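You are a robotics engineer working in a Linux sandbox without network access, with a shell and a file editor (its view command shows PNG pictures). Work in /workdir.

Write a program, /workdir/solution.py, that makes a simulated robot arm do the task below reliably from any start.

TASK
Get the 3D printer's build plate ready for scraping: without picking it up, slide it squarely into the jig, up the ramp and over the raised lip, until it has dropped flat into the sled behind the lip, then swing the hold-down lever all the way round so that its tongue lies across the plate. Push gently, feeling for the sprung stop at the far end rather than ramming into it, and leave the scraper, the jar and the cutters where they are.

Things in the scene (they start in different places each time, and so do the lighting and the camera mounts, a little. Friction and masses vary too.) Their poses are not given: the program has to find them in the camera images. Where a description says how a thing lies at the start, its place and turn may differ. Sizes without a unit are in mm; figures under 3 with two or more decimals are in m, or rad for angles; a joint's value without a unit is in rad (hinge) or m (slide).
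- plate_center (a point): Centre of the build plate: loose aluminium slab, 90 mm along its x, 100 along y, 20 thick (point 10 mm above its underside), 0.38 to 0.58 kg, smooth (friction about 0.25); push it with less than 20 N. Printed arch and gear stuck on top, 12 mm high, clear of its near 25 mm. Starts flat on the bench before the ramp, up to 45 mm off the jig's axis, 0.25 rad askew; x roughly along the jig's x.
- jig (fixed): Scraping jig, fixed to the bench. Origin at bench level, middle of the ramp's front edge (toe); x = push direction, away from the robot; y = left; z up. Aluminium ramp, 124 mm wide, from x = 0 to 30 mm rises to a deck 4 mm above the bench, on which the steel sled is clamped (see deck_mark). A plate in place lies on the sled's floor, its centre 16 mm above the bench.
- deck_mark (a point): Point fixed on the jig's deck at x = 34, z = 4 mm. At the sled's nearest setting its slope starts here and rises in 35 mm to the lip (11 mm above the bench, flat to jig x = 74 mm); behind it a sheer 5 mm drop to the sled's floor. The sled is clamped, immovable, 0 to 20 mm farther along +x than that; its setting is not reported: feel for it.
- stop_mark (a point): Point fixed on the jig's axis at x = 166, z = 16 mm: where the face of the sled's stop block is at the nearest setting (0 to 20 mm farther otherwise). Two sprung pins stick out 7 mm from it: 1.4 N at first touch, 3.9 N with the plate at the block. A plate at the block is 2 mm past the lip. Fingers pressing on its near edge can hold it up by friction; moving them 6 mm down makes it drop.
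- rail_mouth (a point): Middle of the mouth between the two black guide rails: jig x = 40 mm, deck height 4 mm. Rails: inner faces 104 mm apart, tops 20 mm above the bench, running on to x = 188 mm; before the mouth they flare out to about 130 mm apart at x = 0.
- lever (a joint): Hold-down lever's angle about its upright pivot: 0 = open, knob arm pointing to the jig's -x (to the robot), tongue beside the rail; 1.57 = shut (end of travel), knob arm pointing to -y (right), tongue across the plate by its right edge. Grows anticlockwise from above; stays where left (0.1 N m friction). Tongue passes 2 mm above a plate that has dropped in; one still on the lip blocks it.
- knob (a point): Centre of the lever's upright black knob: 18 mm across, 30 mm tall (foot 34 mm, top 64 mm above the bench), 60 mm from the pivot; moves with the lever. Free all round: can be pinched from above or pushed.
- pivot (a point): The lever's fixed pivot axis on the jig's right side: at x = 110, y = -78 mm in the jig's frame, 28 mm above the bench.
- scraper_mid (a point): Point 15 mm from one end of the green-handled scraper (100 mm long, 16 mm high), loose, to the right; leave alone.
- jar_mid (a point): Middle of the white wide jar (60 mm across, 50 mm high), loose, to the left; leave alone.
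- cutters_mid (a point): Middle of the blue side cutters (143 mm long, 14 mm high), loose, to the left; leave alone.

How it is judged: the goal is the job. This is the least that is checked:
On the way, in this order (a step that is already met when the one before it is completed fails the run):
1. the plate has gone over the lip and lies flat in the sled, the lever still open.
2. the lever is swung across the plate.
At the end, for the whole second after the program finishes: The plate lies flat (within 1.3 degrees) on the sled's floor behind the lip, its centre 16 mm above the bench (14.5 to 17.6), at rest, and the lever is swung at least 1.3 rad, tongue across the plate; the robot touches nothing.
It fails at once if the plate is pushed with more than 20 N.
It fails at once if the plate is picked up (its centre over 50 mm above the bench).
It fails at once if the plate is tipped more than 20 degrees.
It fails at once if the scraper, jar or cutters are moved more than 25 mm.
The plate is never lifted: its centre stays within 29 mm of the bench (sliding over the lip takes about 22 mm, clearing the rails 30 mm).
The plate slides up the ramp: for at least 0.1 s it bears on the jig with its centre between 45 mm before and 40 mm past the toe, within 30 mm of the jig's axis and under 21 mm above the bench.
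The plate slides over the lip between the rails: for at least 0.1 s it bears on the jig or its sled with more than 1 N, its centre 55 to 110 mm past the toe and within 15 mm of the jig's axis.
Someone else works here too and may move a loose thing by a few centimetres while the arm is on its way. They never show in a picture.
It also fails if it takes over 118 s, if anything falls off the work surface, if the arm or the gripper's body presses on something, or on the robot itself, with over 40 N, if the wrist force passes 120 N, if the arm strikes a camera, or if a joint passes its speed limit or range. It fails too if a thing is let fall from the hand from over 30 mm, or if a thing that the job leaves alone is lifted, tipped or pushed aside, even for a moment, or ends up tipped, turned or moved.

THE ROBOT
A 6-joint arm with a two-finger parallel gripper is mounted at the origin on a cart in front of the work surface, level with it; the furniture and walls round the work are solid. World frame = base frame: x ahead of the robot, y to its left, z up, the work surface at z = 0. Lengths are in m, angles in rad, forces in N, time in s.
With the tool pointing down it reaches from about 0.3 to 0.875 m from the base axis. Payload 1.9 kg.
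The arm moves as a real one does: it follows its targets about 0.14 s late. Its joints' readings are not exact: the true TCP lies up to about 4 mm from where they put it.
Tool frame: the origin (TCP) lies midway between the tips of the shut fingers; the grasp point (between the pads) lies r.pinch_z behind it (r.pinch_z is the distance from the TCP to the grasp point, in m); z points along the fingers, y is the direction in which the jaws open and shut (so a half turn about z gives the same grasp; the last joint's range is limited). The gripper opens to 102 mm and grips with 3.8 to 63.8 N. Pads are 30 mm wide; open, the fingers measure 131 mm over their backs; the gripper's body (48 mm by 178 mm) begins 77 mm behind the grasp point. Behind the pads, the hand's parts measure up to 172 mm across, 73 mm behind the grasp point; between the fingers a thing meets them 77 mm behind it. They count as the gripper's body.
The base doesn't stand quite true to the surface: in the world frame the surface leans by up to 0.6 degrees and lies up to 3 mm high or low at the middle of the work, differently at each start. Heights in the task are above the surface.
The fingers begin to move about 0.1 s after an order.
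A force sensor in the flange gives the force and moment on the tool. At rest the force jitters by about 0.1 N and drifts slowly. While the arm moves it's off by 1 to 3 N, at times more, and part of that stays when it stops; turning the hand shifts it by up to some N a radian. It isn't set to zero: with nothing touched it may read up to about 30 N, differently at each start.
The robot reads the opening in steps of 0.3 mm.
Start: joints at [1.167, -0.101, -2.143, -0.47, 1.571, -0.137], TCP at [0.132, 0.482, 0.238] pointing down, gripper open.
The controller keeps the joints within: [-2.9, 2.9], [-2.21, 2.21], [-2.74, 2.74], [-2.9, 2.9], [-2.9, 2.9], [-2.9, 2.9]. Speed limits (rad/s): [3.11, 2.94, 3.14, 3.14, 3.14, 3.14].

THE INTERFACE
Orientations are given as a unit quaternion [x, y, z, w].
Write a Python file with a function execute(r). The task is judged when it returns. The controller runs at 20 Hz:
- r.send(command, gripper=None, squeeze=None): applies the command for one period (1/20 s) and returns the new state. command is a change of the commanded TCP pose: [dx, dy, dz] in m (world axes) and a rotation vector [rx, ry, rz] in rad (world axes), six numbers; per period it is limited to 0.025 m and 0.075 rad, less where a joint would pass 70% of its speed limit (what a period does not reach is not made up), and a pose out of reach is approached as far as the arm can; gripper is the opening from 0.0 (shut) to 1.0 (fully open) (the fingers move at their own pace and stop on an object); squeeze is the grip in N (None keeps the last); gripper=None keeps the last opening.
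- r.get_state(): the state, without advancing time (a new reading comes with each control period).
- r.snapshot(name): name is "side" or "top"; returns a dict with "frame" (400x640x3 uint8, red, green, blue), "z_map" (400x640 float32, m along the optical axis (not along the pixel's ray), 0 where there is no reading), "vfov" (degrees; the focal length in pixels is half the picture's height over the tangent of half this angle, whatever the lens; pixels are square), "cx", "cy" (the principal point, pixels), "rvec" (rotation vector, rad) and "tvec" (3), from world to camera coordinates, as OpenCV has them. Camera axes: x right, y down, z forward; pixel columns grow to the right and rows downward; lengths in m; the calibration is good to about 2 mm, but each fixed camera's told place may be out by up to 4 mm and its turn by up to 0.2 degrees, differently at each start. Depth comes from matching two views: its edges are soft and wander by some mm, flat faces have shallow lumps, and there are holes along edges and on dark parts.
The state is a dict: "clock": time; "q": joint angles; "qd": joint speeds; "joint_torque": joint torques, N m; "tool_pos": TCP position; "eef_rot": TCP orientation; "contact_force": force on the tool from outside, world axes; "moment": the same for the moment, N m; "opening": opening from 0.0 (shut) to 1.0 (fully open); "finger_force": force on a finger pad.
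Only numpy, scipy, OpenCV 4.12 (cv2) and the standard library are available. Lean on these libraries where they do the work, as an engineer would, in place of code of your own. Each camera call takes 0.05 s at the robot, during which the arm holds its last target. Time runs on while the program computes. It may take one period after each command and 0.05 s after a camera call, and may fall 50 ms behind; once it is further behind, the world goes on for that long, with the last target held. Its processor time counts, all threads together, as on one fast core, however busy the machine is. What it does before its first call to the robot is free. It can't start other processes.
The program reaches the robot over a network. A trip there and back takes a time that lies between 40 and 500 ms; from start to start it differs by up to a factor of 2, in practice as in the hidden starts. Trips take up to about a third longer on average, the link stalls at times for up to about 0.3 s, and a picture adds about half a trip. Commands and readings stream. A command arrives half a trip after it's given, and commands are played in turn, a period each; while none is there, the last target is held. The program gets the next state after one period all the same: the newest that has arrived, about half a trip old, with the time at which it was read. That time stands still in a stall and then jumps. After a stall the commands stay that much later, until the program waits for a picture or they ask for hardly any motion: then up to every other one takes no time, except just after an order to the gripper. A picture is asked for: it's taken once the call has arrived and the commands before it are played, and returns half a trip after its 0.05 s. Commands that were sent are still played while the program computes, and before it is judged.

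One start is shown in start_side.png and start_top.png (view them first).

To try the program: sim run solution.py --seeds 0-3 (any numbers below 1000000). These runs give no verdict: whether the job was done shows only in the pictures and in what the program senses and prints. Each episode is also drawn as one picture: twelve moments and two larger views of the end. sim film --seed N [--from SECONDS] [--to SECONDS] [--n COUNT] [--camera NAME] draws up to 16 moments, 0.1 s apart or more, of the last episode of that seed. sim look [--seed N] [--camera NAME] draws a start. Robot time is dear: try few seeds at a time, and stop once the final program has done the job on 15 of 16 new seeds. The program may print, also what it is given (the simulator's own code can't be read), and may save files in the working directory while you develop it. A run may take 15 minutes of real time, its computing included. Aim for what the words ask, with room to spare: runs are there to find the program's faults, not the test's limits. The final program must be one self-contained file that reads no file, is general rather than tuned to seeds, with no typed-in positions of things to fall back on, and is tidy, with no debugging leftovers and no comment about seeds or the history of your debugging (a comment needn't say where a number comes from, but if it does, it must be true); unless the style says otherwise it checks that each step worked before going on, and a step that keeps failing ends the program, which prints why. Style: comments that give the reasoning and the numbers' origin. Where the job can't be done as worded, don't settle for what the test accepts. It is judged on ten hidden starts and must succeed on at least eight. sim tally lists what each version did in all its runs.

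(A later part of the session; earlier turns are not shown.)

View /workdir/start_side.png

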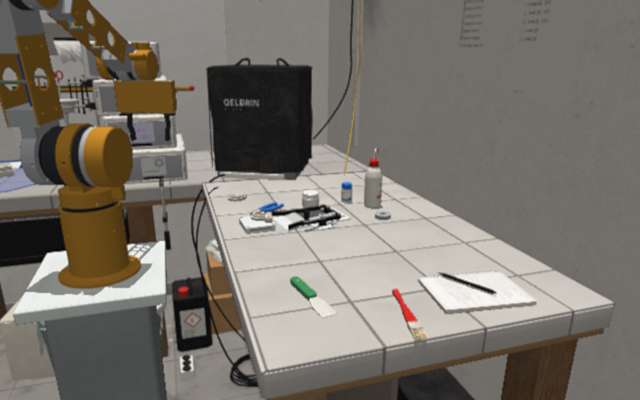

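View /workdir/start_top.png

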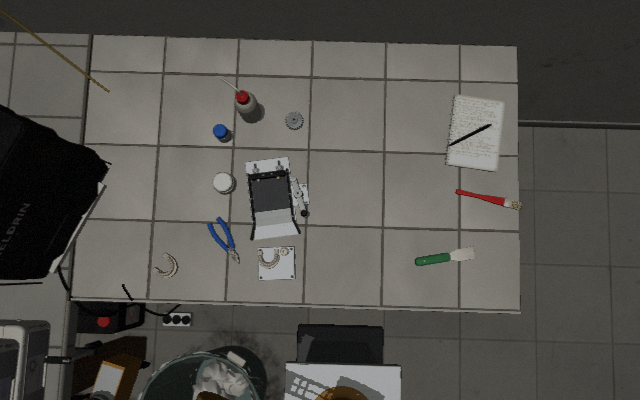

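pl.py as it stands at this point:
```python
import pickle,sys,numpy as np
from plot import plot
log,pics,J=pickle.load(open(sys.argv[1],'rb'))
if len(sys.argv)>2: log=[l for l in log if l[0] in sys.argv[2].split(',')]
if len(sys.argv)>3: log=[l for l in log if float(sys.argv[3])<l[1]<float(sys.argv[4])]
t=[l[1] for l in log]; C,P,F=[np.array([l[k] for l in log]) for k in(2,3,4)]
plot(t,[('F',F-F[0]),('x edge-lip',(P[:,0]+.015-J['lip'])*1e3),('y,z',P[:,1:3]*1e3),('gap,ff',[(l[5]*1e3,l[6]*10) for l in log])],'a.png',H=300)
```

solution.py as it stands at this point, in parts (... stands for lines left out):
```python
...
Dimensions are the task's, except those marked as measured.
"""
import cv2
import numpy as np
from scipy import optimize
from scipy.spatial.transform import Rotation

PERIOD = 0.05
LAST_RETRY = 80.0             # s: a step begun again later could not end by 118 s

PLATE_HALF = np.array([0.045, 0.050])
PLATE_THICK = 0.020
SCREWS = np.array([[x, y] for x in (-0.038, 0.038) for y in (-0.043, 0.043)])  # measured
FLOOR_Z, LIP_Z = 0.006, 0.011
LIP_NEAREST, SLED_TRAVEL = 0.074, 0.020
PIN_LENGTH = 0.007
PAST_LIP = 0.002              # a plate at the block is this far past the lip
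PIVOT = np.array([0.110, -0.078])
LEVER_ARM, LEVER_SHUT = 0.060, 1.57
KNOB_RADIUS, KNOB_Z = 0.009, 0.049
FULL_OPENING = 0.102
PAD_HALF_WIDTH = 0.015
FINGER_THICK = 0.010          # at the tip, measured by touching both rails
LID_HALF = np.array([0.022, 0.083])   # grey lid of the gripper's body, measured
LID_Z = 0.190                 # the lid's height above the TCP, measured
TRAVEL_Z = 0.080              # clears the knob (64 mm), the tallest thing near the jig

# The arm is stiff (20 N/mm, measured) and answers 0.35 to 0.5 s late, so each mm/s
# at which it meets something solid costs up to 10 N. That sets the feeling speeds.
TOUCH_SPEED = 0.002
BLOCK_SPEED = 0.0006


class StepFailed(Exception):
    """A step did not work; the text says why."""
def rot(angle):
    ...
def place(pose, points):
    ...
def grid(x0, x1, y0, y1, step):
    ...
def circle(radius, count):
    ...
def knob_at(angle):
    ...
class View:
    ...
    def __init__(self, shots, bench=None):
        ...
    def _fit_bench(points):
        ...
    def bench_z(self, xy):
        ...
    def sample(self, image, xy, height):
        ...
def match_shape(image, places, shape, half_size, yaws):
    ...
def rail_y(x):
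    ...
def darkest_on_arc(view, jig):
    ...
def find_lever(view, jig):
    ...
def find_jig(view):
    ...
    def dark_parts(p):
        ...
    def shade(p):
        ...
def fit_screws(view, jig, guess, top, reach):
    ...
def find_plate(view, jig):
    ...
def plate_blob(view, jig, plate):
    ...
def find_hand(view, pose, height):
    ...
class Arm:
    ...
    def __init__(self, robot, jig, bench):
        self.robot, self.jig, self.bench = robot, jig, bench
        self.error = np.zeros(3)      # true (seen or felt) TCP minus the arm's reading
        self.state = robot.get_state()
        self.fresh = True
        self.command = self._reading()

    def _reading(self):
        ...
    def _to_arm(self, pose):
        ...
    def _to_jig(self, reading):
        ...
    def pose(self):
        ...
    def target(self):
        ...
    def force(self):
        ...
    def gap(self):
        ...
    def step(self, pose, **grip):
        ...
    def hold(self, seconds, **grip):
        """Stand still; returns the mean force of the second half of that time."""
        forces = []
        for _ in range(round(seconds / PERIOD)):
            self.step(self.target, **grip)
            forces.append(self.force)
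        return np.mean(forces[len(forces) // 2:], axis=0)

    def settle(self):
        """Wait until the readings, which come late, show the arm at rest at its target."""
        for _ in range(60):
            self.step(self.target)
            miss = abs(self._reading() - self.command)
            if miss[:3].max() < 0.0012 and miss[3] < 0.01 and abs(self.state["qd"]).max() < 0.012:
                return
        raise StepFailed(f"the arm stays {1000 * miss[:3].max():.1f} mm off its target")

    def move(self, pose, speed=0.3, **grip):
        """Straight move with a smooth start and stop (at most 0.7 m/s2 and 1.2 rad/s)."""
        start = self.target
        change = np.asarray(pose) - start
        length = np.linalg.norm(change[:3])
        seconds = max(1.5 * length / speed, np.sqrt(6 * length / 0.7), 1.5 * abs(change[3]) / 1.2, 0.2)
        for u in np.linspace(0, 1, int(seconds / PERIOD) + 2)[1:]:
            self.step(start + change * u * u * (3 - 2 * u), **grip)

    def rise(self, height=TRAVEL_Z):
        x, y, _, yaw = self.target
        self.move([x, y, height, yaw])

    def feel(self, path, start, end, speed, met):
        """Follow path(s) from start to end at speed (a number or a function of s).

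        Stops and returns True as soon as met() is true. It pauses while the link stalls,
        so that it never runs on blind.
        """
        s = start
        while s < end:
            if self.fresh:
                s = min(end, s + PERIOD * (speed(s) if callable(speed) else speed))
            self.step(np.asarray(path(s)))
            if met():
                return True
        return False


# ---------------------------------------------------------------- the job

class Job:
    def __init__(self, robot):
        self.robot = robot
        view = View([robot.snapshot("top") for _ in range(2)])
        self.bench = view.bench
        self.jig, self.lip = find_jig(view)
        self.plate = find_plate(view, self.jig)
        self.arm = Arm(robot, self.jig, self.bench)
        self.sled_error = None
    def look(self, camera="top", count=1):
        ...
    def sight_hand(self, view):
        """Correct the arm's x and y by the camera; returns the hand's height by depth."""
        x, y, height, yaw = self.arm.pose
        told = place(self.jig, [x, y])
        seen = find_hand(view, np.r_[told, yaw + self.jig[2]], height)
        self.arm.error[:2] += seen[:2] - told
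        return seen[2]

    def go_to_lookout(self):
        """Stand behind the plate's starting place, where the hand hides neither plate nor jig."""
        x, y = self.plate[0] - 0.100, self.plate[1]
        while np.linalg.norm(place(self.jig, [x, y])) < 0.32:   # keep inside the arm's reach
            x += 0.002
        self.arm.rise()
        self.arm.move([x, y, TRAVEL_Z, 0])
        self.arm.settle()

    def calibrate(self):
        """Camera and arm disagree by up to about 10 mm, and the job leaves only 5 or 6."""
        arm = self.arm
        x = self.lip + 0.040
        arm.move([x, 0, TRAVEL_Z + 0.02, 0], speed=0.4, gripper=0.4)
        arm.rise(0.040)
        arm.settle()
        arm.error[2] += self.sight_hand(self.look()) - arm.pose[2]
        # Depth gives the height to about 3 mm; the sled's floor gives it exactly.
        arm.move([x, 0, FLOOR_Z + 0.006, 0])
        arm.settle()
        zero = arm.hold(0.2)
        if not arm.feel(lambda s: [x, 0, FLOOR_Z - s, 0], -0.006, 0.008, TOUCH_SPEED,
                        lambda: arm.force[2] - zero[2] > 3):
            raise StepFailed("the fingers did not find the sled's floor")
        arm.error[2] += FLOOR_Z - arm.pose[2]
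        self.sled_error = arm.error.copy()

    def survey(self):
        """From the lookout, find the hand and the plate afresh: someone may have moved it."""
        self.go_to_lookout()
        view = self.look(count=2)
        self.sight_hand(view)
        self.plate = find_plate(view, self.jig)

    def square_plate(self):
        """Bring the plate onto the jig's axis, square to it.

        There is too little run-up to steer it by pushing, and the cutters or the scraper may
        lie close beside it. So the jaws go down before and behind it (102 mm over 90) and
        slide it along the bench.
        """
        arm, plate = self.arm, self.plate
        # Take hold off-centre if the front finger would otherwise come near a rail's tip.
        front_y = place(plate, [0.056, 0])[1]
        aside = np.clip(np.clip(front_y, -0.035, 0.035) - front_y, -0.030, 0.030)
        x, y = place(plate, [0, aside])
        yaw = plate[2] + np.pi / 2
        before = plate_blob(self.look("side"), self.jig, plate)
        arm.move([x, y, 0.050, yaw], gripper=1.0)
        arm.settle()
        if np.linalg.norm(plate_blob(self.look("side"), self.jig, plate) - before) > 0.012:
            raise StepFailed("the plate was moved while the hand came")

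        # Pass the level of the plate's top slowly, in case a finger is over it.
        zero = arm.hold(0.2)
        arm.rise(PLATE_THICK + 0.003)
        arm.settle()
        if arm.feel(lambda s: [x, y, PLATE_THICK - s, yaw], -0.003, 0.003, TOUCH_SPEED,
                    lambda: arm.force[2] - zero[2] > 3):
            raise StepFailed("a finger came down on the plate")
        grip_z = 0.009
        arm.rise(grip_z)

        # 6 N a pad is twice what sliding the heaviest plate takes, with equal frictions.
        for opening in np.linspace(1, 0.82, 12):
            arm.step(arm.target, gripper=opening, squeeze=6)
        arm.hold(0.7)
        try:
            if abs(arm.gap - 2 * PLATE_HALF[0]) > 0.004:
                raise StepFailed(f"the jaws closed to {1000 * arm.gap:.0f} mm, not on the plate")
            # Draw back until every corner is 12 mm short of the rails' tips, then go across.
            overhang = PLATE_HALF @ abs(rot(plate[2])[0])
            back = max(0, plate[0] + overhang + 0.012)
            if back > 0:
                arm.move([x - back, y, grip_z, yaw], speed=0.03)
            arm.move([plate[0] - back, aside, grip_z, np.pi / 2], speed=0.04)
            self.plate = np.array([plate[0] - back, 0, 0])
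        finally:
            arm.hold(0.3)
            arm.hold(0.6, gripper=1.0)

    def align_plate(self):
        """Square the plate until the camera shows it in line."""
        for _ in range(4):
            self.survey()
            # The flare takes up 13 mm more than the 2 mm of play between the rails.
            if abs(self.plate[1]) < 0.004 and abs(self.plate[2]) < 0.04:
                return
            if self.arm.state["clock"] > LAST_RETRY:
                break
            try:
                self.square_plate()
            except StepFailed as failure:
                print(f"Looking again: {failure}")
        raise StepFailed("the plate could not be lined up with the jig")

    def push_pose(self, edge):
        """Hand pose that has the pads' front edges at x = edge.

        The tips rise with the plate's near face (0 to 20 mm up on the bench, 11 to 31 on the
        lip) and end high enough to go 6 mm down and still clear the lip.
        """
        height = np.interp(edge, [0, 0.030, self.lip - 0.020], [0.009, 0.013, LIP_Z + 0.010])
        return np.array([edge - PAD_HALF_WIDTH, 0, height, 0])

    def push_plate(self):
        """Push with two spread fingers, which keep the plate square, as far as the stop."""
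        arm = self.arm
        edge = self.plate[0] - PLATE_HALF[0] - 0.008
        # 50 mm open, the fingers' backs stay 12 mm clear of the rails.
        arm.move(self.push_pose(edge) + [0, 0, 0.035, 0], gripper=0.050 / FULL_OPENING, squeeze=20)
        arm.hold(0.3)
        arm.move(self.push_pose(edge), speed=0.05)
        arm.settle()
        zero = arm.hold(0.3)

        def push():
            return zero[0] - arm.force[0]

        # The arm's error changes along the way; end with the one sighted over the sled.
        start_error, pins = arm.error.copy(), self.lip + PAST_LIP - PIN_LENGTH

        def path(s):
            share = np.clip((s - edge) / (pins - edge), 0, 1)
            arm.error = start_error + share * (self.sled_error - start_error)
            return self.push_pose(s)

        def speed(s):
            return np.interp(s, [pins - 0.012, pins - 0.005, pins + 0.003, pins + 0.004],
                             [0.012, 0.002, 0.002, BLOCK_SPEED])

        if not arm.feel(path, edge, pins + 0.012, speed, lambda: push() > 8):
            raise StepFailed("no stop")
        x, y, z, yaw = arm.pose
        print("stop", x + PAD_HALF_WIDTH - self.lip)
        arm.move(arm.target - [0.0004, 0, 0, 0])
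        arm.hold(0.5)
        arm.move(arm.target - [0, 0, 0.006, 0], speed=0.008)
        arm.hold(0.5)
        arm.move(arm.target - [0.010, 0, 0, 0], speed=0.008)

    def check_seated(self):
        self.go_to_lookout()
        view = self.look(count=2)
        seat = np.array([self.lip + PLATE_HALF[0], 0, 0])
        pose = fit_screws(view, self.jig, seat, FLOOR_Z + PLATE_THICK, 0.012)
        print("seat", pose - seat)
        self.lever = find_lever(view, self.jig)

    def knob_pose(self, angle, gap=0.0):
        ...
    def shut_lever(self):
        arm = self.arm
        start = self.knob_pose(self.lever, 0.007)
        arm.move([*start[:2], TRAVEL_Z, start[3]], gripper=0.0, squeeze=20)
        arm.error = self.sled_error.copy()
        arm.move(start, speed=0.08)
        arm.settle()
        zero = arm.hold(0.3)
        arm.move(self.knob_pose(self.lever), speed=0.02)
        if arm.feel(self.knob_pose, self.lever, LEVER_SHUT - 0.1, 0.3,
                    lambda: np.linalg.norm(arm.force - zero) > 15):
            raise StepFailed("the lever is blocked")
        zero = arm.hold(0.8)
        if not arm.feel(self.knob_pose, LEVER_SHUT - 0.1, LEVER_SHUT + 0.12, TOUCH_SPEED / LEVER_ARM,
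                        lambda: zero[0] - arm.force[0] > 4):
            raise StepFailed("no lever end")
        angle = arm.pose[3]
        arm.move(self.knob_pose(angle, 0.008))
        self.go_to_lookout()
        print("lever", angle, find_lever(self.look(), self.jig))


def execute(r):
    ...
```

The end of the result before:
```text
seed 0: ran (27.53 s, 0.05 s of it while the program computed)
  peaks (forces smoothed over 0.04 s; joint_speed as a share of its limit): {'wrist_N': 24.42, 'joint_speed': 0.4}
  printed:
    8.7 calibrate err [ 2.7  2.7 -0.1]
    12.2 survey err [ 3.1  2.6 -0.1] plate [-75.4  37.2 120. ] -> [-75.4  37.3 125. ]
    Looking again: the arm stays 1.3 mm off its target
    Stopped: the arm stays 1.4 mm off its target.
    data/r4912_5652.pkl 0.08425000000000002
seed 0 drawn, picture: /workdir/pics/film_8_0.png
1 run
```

```bash
cd /workdir; python3 -c "
import pickle,numpy as np
np.set_printoptions(suppress=True,linewidth=150)
log,pics,J=pickle.load(open('data/r4912_5652.pkl','rb'))
for l in log[::6]: print(l[0],round(l[1],2),(l[2]*1e3).round(1),((l[3]-l[2])*1e3).round(1),l[4].round(1),round(l[5]*1e3,1))
"
```

```text
calibrate 0.79 [-441.   328.1  232.5 1521.4] [-0.6  0.4  0.2  1.8] [  3.7  13.  -19.7] 101.9
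calibrate 1.04 [-412.6  311.6  225.8 1445. ] [-29.1  16.9   6.8  78.2] [  3.5  12.8 -19.5] 101.9
calibrate 1.37 [-350.1  275.3  211.1 1276.7] [-73.2  42.6  17.4 196.9] [  2.4  14.9 -20.4] 42.3
calibrate 1.69 [-264.5  225.7  191.1 1046.5] [-98.   57.6  23.9 264.7] [  4.8  12.6 -20.4] 40.6
calibrate 1.98 [-167.   169.1  168.3  784. ] [-118.4   69.9   29.3  320.1] [  7.5  11.8 -19.9] 40.6
calibrate 2.27 [-68.6 111.9 145.2 519. ] [-135.    80.    34.3  364.7] [  9.3  12.4 -19.1] 40.6
calibrate 2.56 [ 19.7  60.7 124.5 281.3] [-130.3   75.7   31.8  348.8] [ 11.4   9.5 -19.2] 40.6
calibrate 2.88 [ 86.8  21.7 108.8 100.7] [-99.3  56.8  23.9 263.6] [ 13.8   6.8 -20.1] 40.6
calibrate 3.18 [121.7   1.5 100.6   6.8] [-56.5  31.4  13.4 148. ] [ 13.8   4.2 -20.4] 40.6
calibrate 3.43 [124.2  -0.   89.5   0. ] [-16.8   8.4  15.   42.7] [ 13.8   3.7 -19.6] 40.6
calibrate 3.79 [124.2  -0.   55.6   0. ] [ 0.1  0.5 42.4  0.5] [ 14.    3.  -19.2] 40.6
calibrate 4.08 [124.2  -0.   40.    0. ] [-0.2  0.5 27.4  0.1] [ 14.6   2.8 -19.7] 40.6
calibrate 4.38 [124.2  -0.   40.    0. ] [-0.7  0.4  1.3  0.1] [ 13.5   3.4 -20.6] 40.6
calibrate 5.09 [125.9   2.7  36.7   0. ] [0.4 1.1 6.2 0. ] [ 13.9   3.3 -19.7] 40.6
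calibrate 5.37 [124.4   0.3  14.6   0. ] [ 2.3  3.6 28.4  0.1] [ 13.9   3.5 -19.3] 40.6
calibrate 5.69 [124.3   0.   12.    0. ] [ 0.3  1.5  9.3 -0.1] [ 14.2   3.  -19.4] 40.6
calibrate 5.98 [124.3   0.   12.    0. ] [-0.2  0.4  0.1 -0.1] [ 14.2   3.5 -19.6] 40.6
calibrate 6.28 [124.3   0.   11.8   0. ] [ 0.1  0.4  0.8 -0.1] [ 14.4   3.7 -20. ] 40.6
calibrate 6.58 [124.3   0.   11.2   0. ] [ 0.1  0.4  1.4 -0.1] [ 14.5   3.8 -19.9] 40.6
calibrate 6.89 [124.3   0.   10.6   0. ] [ 0.2  0.4  1.9 -0.1] [ 14.2   3.8 -19.6] 40.6
calibrate 7.2 [124.3   0.   10.    0. ] [-0.2  0.4  1.2 -0. ] [ 13.8   4.1 -20. ] 40.6
calibrate 7.49 [124.3   0.    9.4   0. ] [0.  0.4 1.3 0. ] [ 14.2   3.7 -19.9] 40.6
calibrate 7.79 [124.3   0.    8.8   0. ] [ 0.1  0.4  1.3 -0.1] [ 14.5   4.2 -20.2] 40.6
calibrate 8.09 [124.3   0.    8.2   0. ] [ 0.1  0.4  1.3 -0.1] [ 14.5   4.2 -19.7] 40.6
calibrate 8.38 [124.3   0.    7.6   0. ] [ 0.1  0.4  1.3 -0.1] [ 14.5   3.7 -19.9] 40.6
calibrate 8.69 [124.3   0.    7.    0. ] [ 0.1  0.5  1.3 -0. ] [ 12.7   3.3 -17.6] 40.6
go_to_lookout 8.98 [124.3   0.   20.3   0. ] [  0.2   0.5 -14.4   0.9] [ 0.  -0.1 -4.3] 40.6
go_to_lookout 9.25 [124.3   0.   58.4   0. ] [ -0.    0.5 -50.1   0.6] [ 14.1   3.3 -20.1] 40.6
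go_to_lookout 9.57 [124.3   0.   80.    0. ] [  1.2   0.6 -33.9   0.2] [ 14.1   3.5 -20. ] 40.6
go_to_lookout 9.9 [98.1  3.2 80.   0. ] [26.9 -2.6 -1.1  0.1] [ 13.6   3.4 -19.3] 40.6
go_to_lookout 10.2 [34.2 11.2 80.   0. ] [74.8 -9.7 -1.3 -1.6] [ 14.2   3.3 -20.8] 40.6
go_to_lookout 10.47 [-45.9  21.2  80.    0. ] [108.2 -13.5  -0.5  -1.3] [ 15.5   4.3 -20. ] 40.6
go_to_lookout 10.79 [-120.7   30.4   80.     0. ] [100.5 -12.4  -0.1  -1.2] [ 13.2   1.5 -19.5] 40.6
go_to_lookout 11.08 [-168.4   36.4   80.     0. ] [71.9 -8.7  0.1 -0.8] [ 14.3   2.6 -21.2] 40.6
go_to_lookout 11.37 [-175.4   37.2   80.     0. ] [22.4 -2.4  0.6  0.3] [ 13.6   2.7 -19.7] 40.6
go_to_lookout 11.67 [-175.4   37.2   80.     0. ] [2.  1.3 1.3 0.6] [ 14.2   3.2 -19.5] 40.6
go_to_lookout 11.97 [-175.4   37.2   80.     0. ] [ 1.2  0.9  0.7 -0.8] [ 15.1   3.2 -20.1] 40.6
square_plate 13.46 [-174.3   37.2   79.8   10.7] [  0.4   1.2   1.1 -10.7] [ 14.7   3.7 -20. ] 40.6
square_plate 13.77 [-165.7   36.4   77.3  154.3] [  -8.2    1.9    3.5 -147.9] [ 14.8   3.8 -19.7] 57.3
square_plate 14.05 [-149.8   35.    72.5  422.2] [ -19.8    3.2    6.6 -332.2] [ 13.2   5.  -19.7] 101.6
square_plate 14.32 [-129.8   33.1   66.6  759.3] [ -28.3    3.9    9.  -474.7] [ 12.7   6.4 -19.2] 101.9
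square_plate 14.66 [-109.    31.2   60.4 1110.2] [ -28.1    3.9    8.7 -470.6] [ 10.7   9.5 -20.1] 101.9
square_plate 14.94 [ -90.6   29.6   54.9 1419.7] [ -26.8    3.8    8.2 -449.3] [  8.1  11.2 -19.9] 101.9
square_plate 15.27 [ -78.    28.4   51.1 1632.3] [ -18.3    3.     5.6 -306.3] [  5.   12.9 -20. ] 101.9
square_plate 15.56 [ -74.3   28.1   50.  1695.8] [  -7.6    2.     2.4 -127.4] [  3.1  12.  -19.8] 101.9
square_plate 15.86 [ -74.3   28.1   50.  1695.8] [-0.4  1.3  0.3 -9. ] [  0.8  12.9 -19.9] 101.9
square_plate 16.55 [ -74.3   28.1   50.  1695.8] [ 1.   1.1  0.9 -0. ] [  0.7  13.5 -19.7] 101.9
square_plate 16.85 [ -74.3   28.1   40.5 1695.8] [ 1.1  1.1 10.5 -0.1] [  0.7  13.4 -19.7] 101.9
square_plate 17.15 [ -74.3   28.1   23.  1695.8] [ 2.1  1.5 23.5  0. ] [  0.9  12.9 -18.8] 101.9
square_plate 17.45 [ -74.3   28.1   23.  1695.8] [-0.4  0.7  0.8  0. ] [  1.   11.9 -20.4] 101.9
square_plate 17.75 [ -74.3   28.1   23.  1695.8] [1.3 1.2 1.3 0.1] [  0.7  12.7 -20.4] 101.9
square_plate 18.03 [ -74.3   28.1   23.  1695.8] [1.3 1.2 1.3 0. ] [  0.9  12.7 -20.2] 101.9
square_plate 18.34 [ -74.3   28.1   23.  1695.8] [ 1.2  1.2  1.2 -0. ] [  1.1  12.4 -20.4] 101.9
square_plate 18.65 [ -74.3   28.1   23.  1695.8] [ 1.1  1.2  1.  -0. ] [  1.2  12.7 -20.3] 101.9
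square_plate 18.92 [ -74.3   28.1   23.  1695.8] [ 1.1  1.2  0.9 -0. ] [  1.   12.6 -20.2] 101.9
square_plate 19.23 [ -74.3   28.1   23.  1695.8] [1.1 1.2 0.9 0. ] [  1.3  12.4 -19.9] 101.9
square_plate 19.54 [ -74.3   28.1   23.  1695.8] [ 1.1  1.1  0.9 -0. ] [  1.2  12.3 -20. ] 101.9
square_plate 19.85 [ -74.3   28.1   23.  1695.8] [ 1.1  1.1  0.9 -0.1] [  1.1  12.5 -20.1] 101.9
square_plate 20.15 [ -74.3   28.1   23.  1695.8] [1.1 1.1 0.9 0. ] [  1.5  12.3 -20. ] 101.9
go_to_lookout 20.4 [ -74.3   28.1   45.4 1695.8] [  1.1   1.1 -21.5   0. ] [  1.   12.4 -20.1] 101.9
go_to_lookout 20.73 [ -74.3   28.1   76.8 1695.8] [  0.5   1.  -41.8   0. ] [  0.7  13.  -20.5] 101.9
go_to_lookout 21.02 [ -76.7   28.3   80.  1654.5] [  3.8   1.  -10.6  41.3] [  1.1  13.1 -19.8] 101.9
go_to_lookout 21.31 [ -88.1   29.4   80.  1463.3] [ 14.9  -0.1   1.3 220.1] [  0.9  13.3 -20.3] 101.9
go_to_lookout 21.64 [-105.8   31.    80.  1166.2] [ 22.4  -1.8  -0.6 360.1] [  3.6  14.2 -20.4] 101.9
go_to_lookout 21.88 [-126.6   32.8   80.   818.3] [ 30.6  -2.5  -0.5 497.9] [  6.1  12.7 -19.1] 101.9
go_to_lookout 22.15 [-147.1   34.7   80.   475.1] [ 33.8  -2.7  -0.4 552. ] [  8.7  12.2 -20.4] 101.9
go_to_lookout 22.55 [-164.    36.2   80.   191.8] [ 27.8  -1.9   0.1 451.5] [ 12.1   9.  -20.5] 101.9
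go_to_lookout 22.83 [-174.    37.2   80.    23.6] [ 22.3  -1.5   0.1 352.9] [ 13.6   8.  -20.1] 101.9
go_to_lookout 23.15 [-175.4   37.3   80.     0. ] [  8.3  -0.    0.4 116.5] [ 14.1   5.3 -20.4] 101.9
go_to_lookout 23.45 [-175.4   37.3   80.     0. ] [1.7 0.7 0.5 6.9] [ 14.    3.6 -19.7] 101.9
go_to_lookout 23.71 [-175.4   37.3   80.     0. ] [ 1.2  1.   0.7 -0.2] [ 14.3   3.1 -19.9] 101.9
go_to_lookout 24.02 [-175.4   37.3   80.     0. ] [ 1.1  1.2  0.9 -0.1] [ 14.2   3.3 -20.2] 101.9
go_to_lookout 24.35 [-175.4   37.3   80.     0. ] [1.1 1.2 0.9 0. ] [ 14.7   3.2 -20.2] 101.9
go_to_lookout 24.64 [-175.4   37.3   80.     0. ] [ 1.1  1.2  0.9 -0. ] [ 14.6   3.1 -20.2] 101.9
go_to_lookout 24.94 [-175.4   37.3   80.     0. ] [ 1.1  1.2  0.9 -0.1] [ 14.6   3.1 -20.3] 101.9
go_to_lookout 25.22 [-175.4   37.3   80.     0. ] [1.1 1.2 0.9 0. ] [ 14.6   3.  -19.9] 101.9
go_to_lookout 25.54 [-175.4   37.3   80.     0. ] [1.1 1.2 0.9 0. ] [ 14.5   3.1 -20. ] 101.9
go_to_lookout 25.78 [-175.4   37.3   80.     0. ] [ 1.1  1.2  0.9 -0. ] [ 14.7   3.4 -20. ] 101.9
```

```bash
cd /workdir; python3 - <<'E'
s=open('solution.py').read()
a=s.index('    def settle'); b=s.index('    def move')
s=s[:a]+'''    def settle(self):
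        """Wait until the late readings show the arm at rest, and take out what it is off by.

        Commands are changes of pose, so small shortfalls in fast moves would add up.
        """
        target, still = self.target, 0
        for _ in range(80):
            self.step(target)
            miss = np.linalg.norm((self._reading() - self.command)[:3])
            still = still + self.fresh if abs(self.state["qd"]).max() < 0.012 else 0
            if still >= 2 and miss < 0.006:
                break
        else:
            raise StepFailed(f"the arm stays {1000 * miss:.0f} mm off its target")
        if miss > 0.0008:
            self.command = self._reading()
            self.step(target)
            self.hold(DELAY)

'''+s[b:]
a=s.index('    def feel'); b=s.index('# ---------------------------------------------------------------- the job')
s=s[:a]+'''    def feel(self, path, start, end, speed, met):
        """Follow path(s) from start to end at speed (a number or a function of s).

        As soon as met() is true it takes back the commands that were still on their way and
        returns True. It pauses while the link stalls, so that it never runs on blind.
        """
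        s = start
        for _ in range(round(60 / PERIOD)):
            pace = speed(s) if callable(speed) else speed
            if self.fresh:
                s = min(end, s + PERIOD * pace)
            self.step(np.asarray(path(s)))
            if met():
                self.contact = self.pose
                self.step(np.asarray(path(s - DELAY * pace)))
                return True
            if s >= end:
                break
        return False


'''+s[b:]
s=s.replace("PERIOD = 0.05\n","PERIOD = 0.05\nDELAY = 0.45                  # s from a command to the reading that shows it (0.35 to 0.5 measured)\n")
s=s.replace("        self.fresh = True\n","        self.fresh = True             # whether the last period brought a new reading\n        self.contact = None           # the pose at which feel() last met something\n")
s=s.replace("FLOOR_Z - arm.pose[2]","FLOOR_Z - arm.contact[2]").replace("x, y, z, yaw = arm.pose\n        print","x, y, z, yaw = arm.contact\n        print").replace("        arm.move(arm.target - [0.0004, 0, 0, 0])\n","").replace("angle = arm.pose[3]","angle = arm.contact[3]")
open('solution.py','w').write(s)
E
cat solution.py wrap.txt > dev.py; sim run dev.py --seeds 0;  python3 pl.py data/r4912_5652.pkl square_plate,push_plate
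```

View /workdir/a.png

```text
seed 0: ran (34.99 s, 0.09 s of it while the program computed)
  peaks (forces smoothed over 0.04 s; joint_speed as a share of its limit): {'wrist_N': 23.7, 'joint_speed': 0.4}
  printed:
    9.9 calibrate err [ 2.1  2.4 -0. ]
    13.4 survey err [ 3.3  2.3 -0. ] plate [-75.4  37.2 120. ] -> [-75.4  37.1 125. ]
    26.6 square_plate err [ 3.3  2.3 -0. ]
    Stopped: the arm stays 17 mm off its target.
    data/r4912_5652.pkl 0.08425000000000002
seed 0 drawn, picture: /workdir/pics/film_9_0.png
1 run
```

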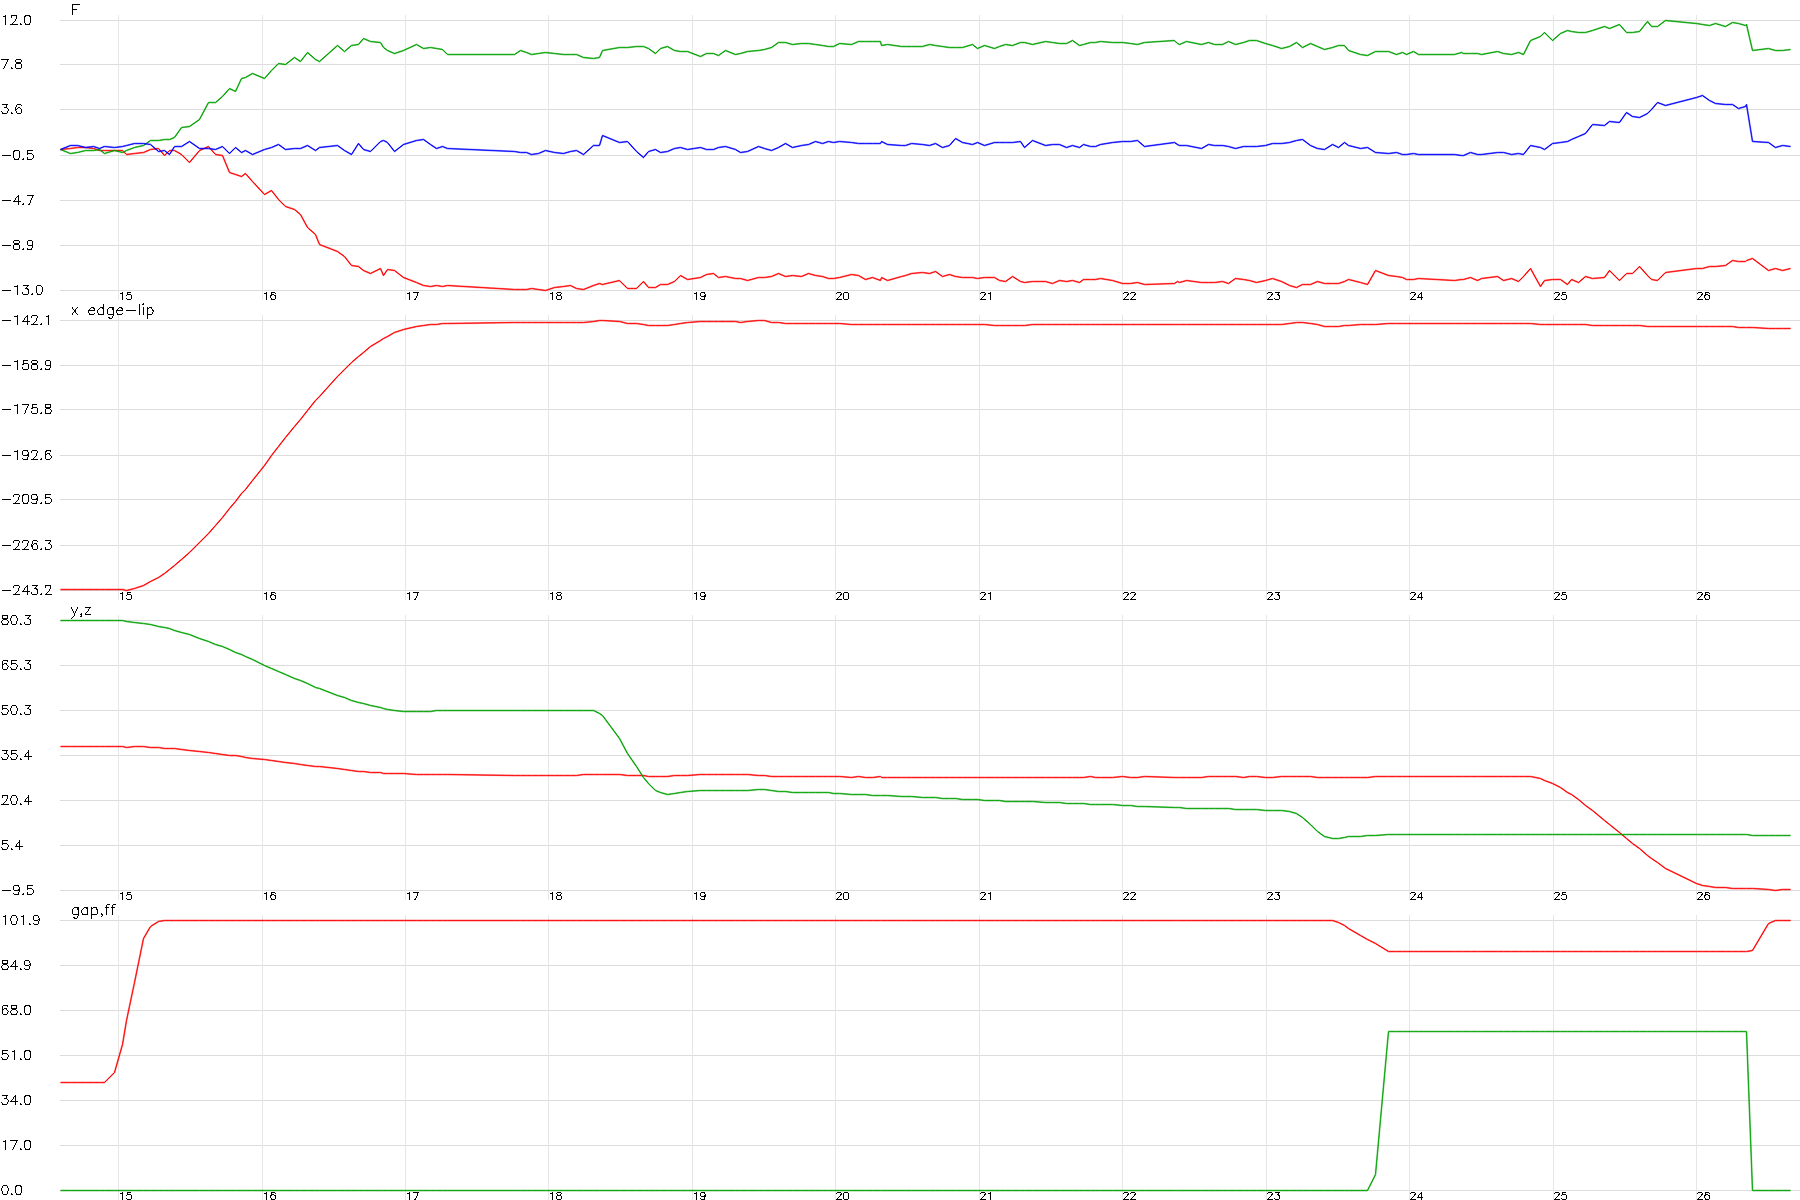

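```bash
cd /workdir; python3 -c "
import pickle,numpy as np
from solution import *
np.set_printoptions(suppress=True,linewidth=150)
log,pics,J=pickle.load(open('data/r4912_5652.pkl','rb'))
for l in log[-150::6]: print(l[0],round(l[1],2),(l[2]*1e3).round(1),((l[3]-l[2])*1e3).round(1),l[4].round(1),np.linalg.norm(place(J['jig'],l[3][:2])).round(4))
log,pics,j,p=pickle.load(open('data/e1.pkl','rb'))
from scipy.optimize import least_squares
Q=np.array([l[2]['q'] for l in log]);P=np.array([l[2]['tool_pos'] for l in log])
for i in range(0,len(Q),40): print(Q[i].round(3),np.hypot(*P[i,:2]).round(3),P[i,2].round(3))
A=np.c_[np.sin(Q[:,1]),np.cos(Q[:,1]),np.sin(Q[:,1]+Q[:,2]),np.cos(Q[:,1]+Q[:,2]),np.sin(Q[:,1]-Q[:,2]),np.cos(Q[:,1]-Q[:,2]),np.ones(len(Q))]
print(np.linalg.lstsq(A,np.c_[np.hypot(P[:,0],P[:,1]),P[:,2]],rcond=None)[0].round(3))
"
```

```text
square_plate 26.0 [ -75.4   -9.1    9.  1570.8] [-0.   1.6 -0.2  5.3] [  2.8  15.2 -15.1] 0.4226
square_plate 26.29 [ -75.4   -9.1    9.  1570.8] [-0.1  0.1 -0.2  0.4] [  3.5  15.3 -16.1] 0.422
square_plate 26.6 [ -75.4   -9.1    9.  1570.8] [-0.5 -0.5 -0.5 -0.1] [  2.7  12.7 -19.5] 0.4214
go_to_lookout 26.88 [ -75.4   -9.1   25.5 1570.8] [ -0.6  -0.3 -16.9  -0.2] [  2.7  12.6 -19.6] 0.4214
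go_to_lookout 27.19 [ -75.4   -9.1   63.5 1570.8] [ -1.2  -0.3 -49.   -0.1] [  1.8  12.9 -19.9] 0.4208
go_to_lookout 27.51 [ -75.5   -9.1   80.  1567.9] [ -1.4  -0.4 -44.5   2.8] [  3.2  13.9 -19.6] 0.4204
go_to_lookout 27.8 [ -83.5   -8.3   80.  1443.3] [  8.1  -0.8  -7.7 127.3] [  2.6  13.3 -19.4] 0.422
go_to_lookout 28.11 [-100.2   -6.8   80.  1180.9] [ 23.1  -2.6  -0.9 358.1] [  3.4  13.  -19.8] 0.4203
go_to_lookout 28.41 [-121.6   -4.9   80.   844.3] [ 32.5  -3.9  -1.9 521.1] [  5.1  12.3 -19.5] 0.4095
go_to_lookout 28.71 [-143.7   -2.9   80.   497. ] [ 36.1  -4.2  -1.8 578.1] [  8.4  12.8 -19.7] 0.3933
go_to_lookout 28.99 [-162.4   -1.2   80.   202.8] [ 37.8  -4.3  -1.6 599.7] [ 11.6  10.9 -19.7] 0.3786
go_to_lookout 29.3 [-173.8   -0.1   80.    25.2] [ 27.6  -2.9  -1.  432. ] [ 12.1   7.1 -19.3] 0.3604
go_to_lookout 29.59 [-175.4   -0.    80.     0. ] [ 20.1   3.1   1.8 183. ] [ 12.9   5.4 -20.5] 0.3553
go_to_lookout 29.91 [-175.4   -0.    80.     0. ] [15.2  7.3  4.  18.3] [ 14.1   4.  -20.7] 0.3532
go_to_lookout 30.15 [-175.4   -0.    80.     0. ] [14.5  7.9  4.3 -0. ] [ 14.4   3.  -19.7] 0.3529
go_to_lookout 30.46 [-175.4   -0.    80.     0. ] [14.5  8.1  4.6 -0.2] [ 14.7   3.3 -19.7] 0.353
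go_to_lookout 30.81 [-175.4   -0.    80.     0. ] [14.5  8.1  4.7 -0. ] [ 14.5   3.3 -19.6] 0.353
go_to_lookout 31.11 [-175.4   -0.    80.     0. ] [14.5  8.2  4.7 -0.1] [ 14.8   3.3 -19.9] 0.353
go_to_lookout 31.34 [-175.4   -0.    80.     0. ] [14.5  8.2  4.7 -0.1] [ 14.6   3.3 -19.7] 0.353
go_to_lookout 31.69 [-175.4   -0.    80.     0. ] [14.6  8.2  4.7 -0.1] [ 14.8   3.5 -19.9] 0.3531
go_to_lookout 31.99 [-175.4   -0.    80.     0. ] [14.5  8.2  4.7 -0.1] [ 15.    3.2 -19.8] 0.353
go_to_lookout 32.27 [-175.4   -0.    80.     0. ] [14.5  8.2  4.7 -0. ] [ 14.6   3.4 -19.9] 0.353
go_to_lookout 32.54 [-175.4   -0.    80.     0. ] [14.5  8.2  4.7 -0. ] [ 14.6   3.5 -19.6] 0.353
go_to_lookout 32.9 [-175.4   -0.    80.     0. ] [14.5  8.2  4.7 -0. ] [ 14.6   3.5 -19.6] 0.353
go_to_lookout 33.19 [-175.4   -0.    80.     0. ] [14.5  8.2  4.7 -0. ] [ 15.    3.4 -19.6] 0.353
[ 1.167 -0.101 -2.143 -0.47   1.571 -0.137] 0.5 0.238
[ 0.577 -0.205 -2.358 -0.581  1.571 -0.118] 0.444 0.198
[-0.128  0.012 -2.667 -1.108  1.571 -0.393] 0.382 0.082
[-0.184  0.283 -2.427 -1.139  1.571 -0.374] 0.466 0.063
[-0.068  0.735 -1.687 -0.85   1.571 -0.258] 0.69 0.041
[-0.068  0.79  -1.684 -0.904  1.571 -0.258] 0.69 0.015
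[-0.068  0.812 -1.682 -0.923  1.571 -0.258] 0.69 0.006
[-0.067  0.798 -1.683 -0.911  1.571 -0.258] 0.69 0.012
[-0.063  0.821 -1.634 -0.885  1.571 -0.253] 0.703 0.012
[-0.057  0.849 -1.574 -0.852  1.571 -0.247] 0.718 0.012
[-0.039  0.794 -1.692 -0.915  1.571 -0.229] 0.688 0.012
[-0.024  0.791 -1.699 -0.919  1.571 -0.214] 0.686 0.012
[-0.073  0.799 -1.681 -0.91   1.571 -0.262] 0.691 0.012
[-0.106  0.807 -1.665 -0.901  1.571 -0.296] 0.695 0.012
[-0.128  0.813 -1.653 -0.894  1.571 -0.318] 0.698 0.012
[-0.142  0.817 -1.643 -0.887  1.576 -0.335] 0.7 0.012
[-0.068  0.616 -1.678 -0.725  1.571 -0.258] 0.69 0.101
[-0.387  0.107 -2.455 -0.991  1.571 -1.322] 0.451 0.101
[[ 0.329 -0.02 ]
 [ 0.003  0.356]
 [-0.003 -0.004]
 [ 0.012  0.01 ]
 [ 0.343 -0.01 ]
 [-0.004  0.355]
 [ 0.229  0.056]]
```

```bash
cd /workdir; python3 - <<'E'
s=open('solution.py').read()
def rep(a,b):
    global s
    assert s.count(a)==1,a
    s=s.replace(a,b)
a=s.index('    def go_to_lookout'); b=s.index('    def calibrate')
s=s[:a]+'''    def go_to_lookout(self):
        """Draw back towards the base, where the hand hides neither plate nor jig.

        It goes up as well, because the elbow folds far enough for that only higher up.
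        """
        toe = self.jig[:2]
        x, y = (0.33 * toe / np.linalg.norm(toe) - toe) @ rot(self.jig[2])
        self.arm.rise()
        self.arm.move([x, y, 0.19, 0])
        self.arm.settle()

'''+s[b:]
rep('''        self.sled_error = arm.error.copy()

''','''        self.sled_error = arm.error.copy()
        # The error differs by a millimetre or two from place to place: sight it at the plate too.
        arm.rise(HOVER_Z)
        arm.move([*self.plate[:2], HOVER_Z, 0])
        arm.settle()
        self.sight_hand(self.look())

''')
rep('''find the hand and the plate afresh''','''find the plate afresh''')
rep('''        view = self.look(count=2)
        self.sight_hand(view)
        self.plate = find_plate(view, self.jig)''','''        self.plate = find_plate(self.look(count=2), self.jig)''')
rep("arm.move([x, y, 0.050, yaw]","arm.move([x, y, HOVER_Z, yaw]")
rep("\n# The arm is stiff","HOVER_Z = 0.048               # clears the parts printed on the plate (32 mm)\nNEAREST_REACH = 0.365         # from the base axis, low down: the elbow stops at 0.355 (measured)\n\n# The arm is stiff")
rep("# 6 N a pad is twice what sliding the heaviest plate takes, with equal frictions.","# Nearly the lightest grip there is: sliding the plate takes only about 1.5 N.")
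rep("squeeze=6","squeeze=4")
rep('''            self.plate = np.array([plate[0] - back, 0, 0])
''','''            # Leave it just short of the toe, so that the arm can reach in behind it.
            arm.move([-PLATE_HALF[0] - 0.005, aside, grip_z, np.pi / 2], speed=0.04)
''')
rep('''            if abs(self.plate[1]) < 0.004 and abs(self.plate[2]) < 0.04:
''','''            in_line = abs(self.plate[1]) < 0.004 and abs(self.plate[2]) < 0.04
            behind = self.push_pose(self.push_start())
            if in_line and np.linalg.norm(place(self.jig, behind[:2])) > NEAREST_REACH:
''')
rep('''    def push_pose(''','''    def push_start(self):
        return self.plate[0] - PLATE_HALF[0] - 0.007

    def push_pose(''')
rep("edge = self.plate[0] - PLATE_HALF[0] - 0.008","edge = self.push_start()")
rep('''        arm.move(self.push_pose(edge) + [0, 0, 0.035, 0], gripper=0.050 / FULL_OPENING, squeeze=20)
        arm.hold(0.3)
''','''        arm.move([*self.push_pose(edge)[:2], TRAVEL_Z, 0], gripper=0.050 / FULL_OPENING, squeeze=20)
        arm.rise(PLATE_THICK + 0.008)
        arm.settle()
''')
open('solution.py','w').write(s)
E
cat solution.py wrap.txt > dev.py; sim run dev.py --seeds 0;  python3 pl.py data/r4912_5652.pkl push_plate
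```

View /workdir/a.png

```text
seed 0: ran (91.69 s, 0.15 s of it while the program computed)
  peaks (forces smoothed over 0.04 s; joint_speed as a share of its limit): {'wrist_N': 23.16, 'joint_speed': 0.42}
  printed:
    12.2 calibrate err [ 2.6  2.2 -0.1]
    15.6 survey err [ 2.6  2.2 -0.1] plate [-75.4  37.2 120. ] -> [-75.4  37.3 125. ]
    30.0 square_plate err [ 2.6  2.2 -0.1]
    33.5 survey err [ 2.6  2.2 -0.1] plate [-75.4  37.3 125. ] -> [-50.5   0.   -5. ]
    stop 0.0017177989806156924
    69.3 push_plate err [ 2.1  2.4 -0.1]
    seat [0.00000000e+00 1.04083409e-17 1.00000000e-02]
    lever 1.5702719038924358 1.5699999999999992
    89.8 shut_lever err [ 2.1  2.4 -0.1]
    data/r4912_5652.pkl 0.08425000000000002
seed 0 drawn, picture: /workdir/pics/film_10_0.png
1 run
```

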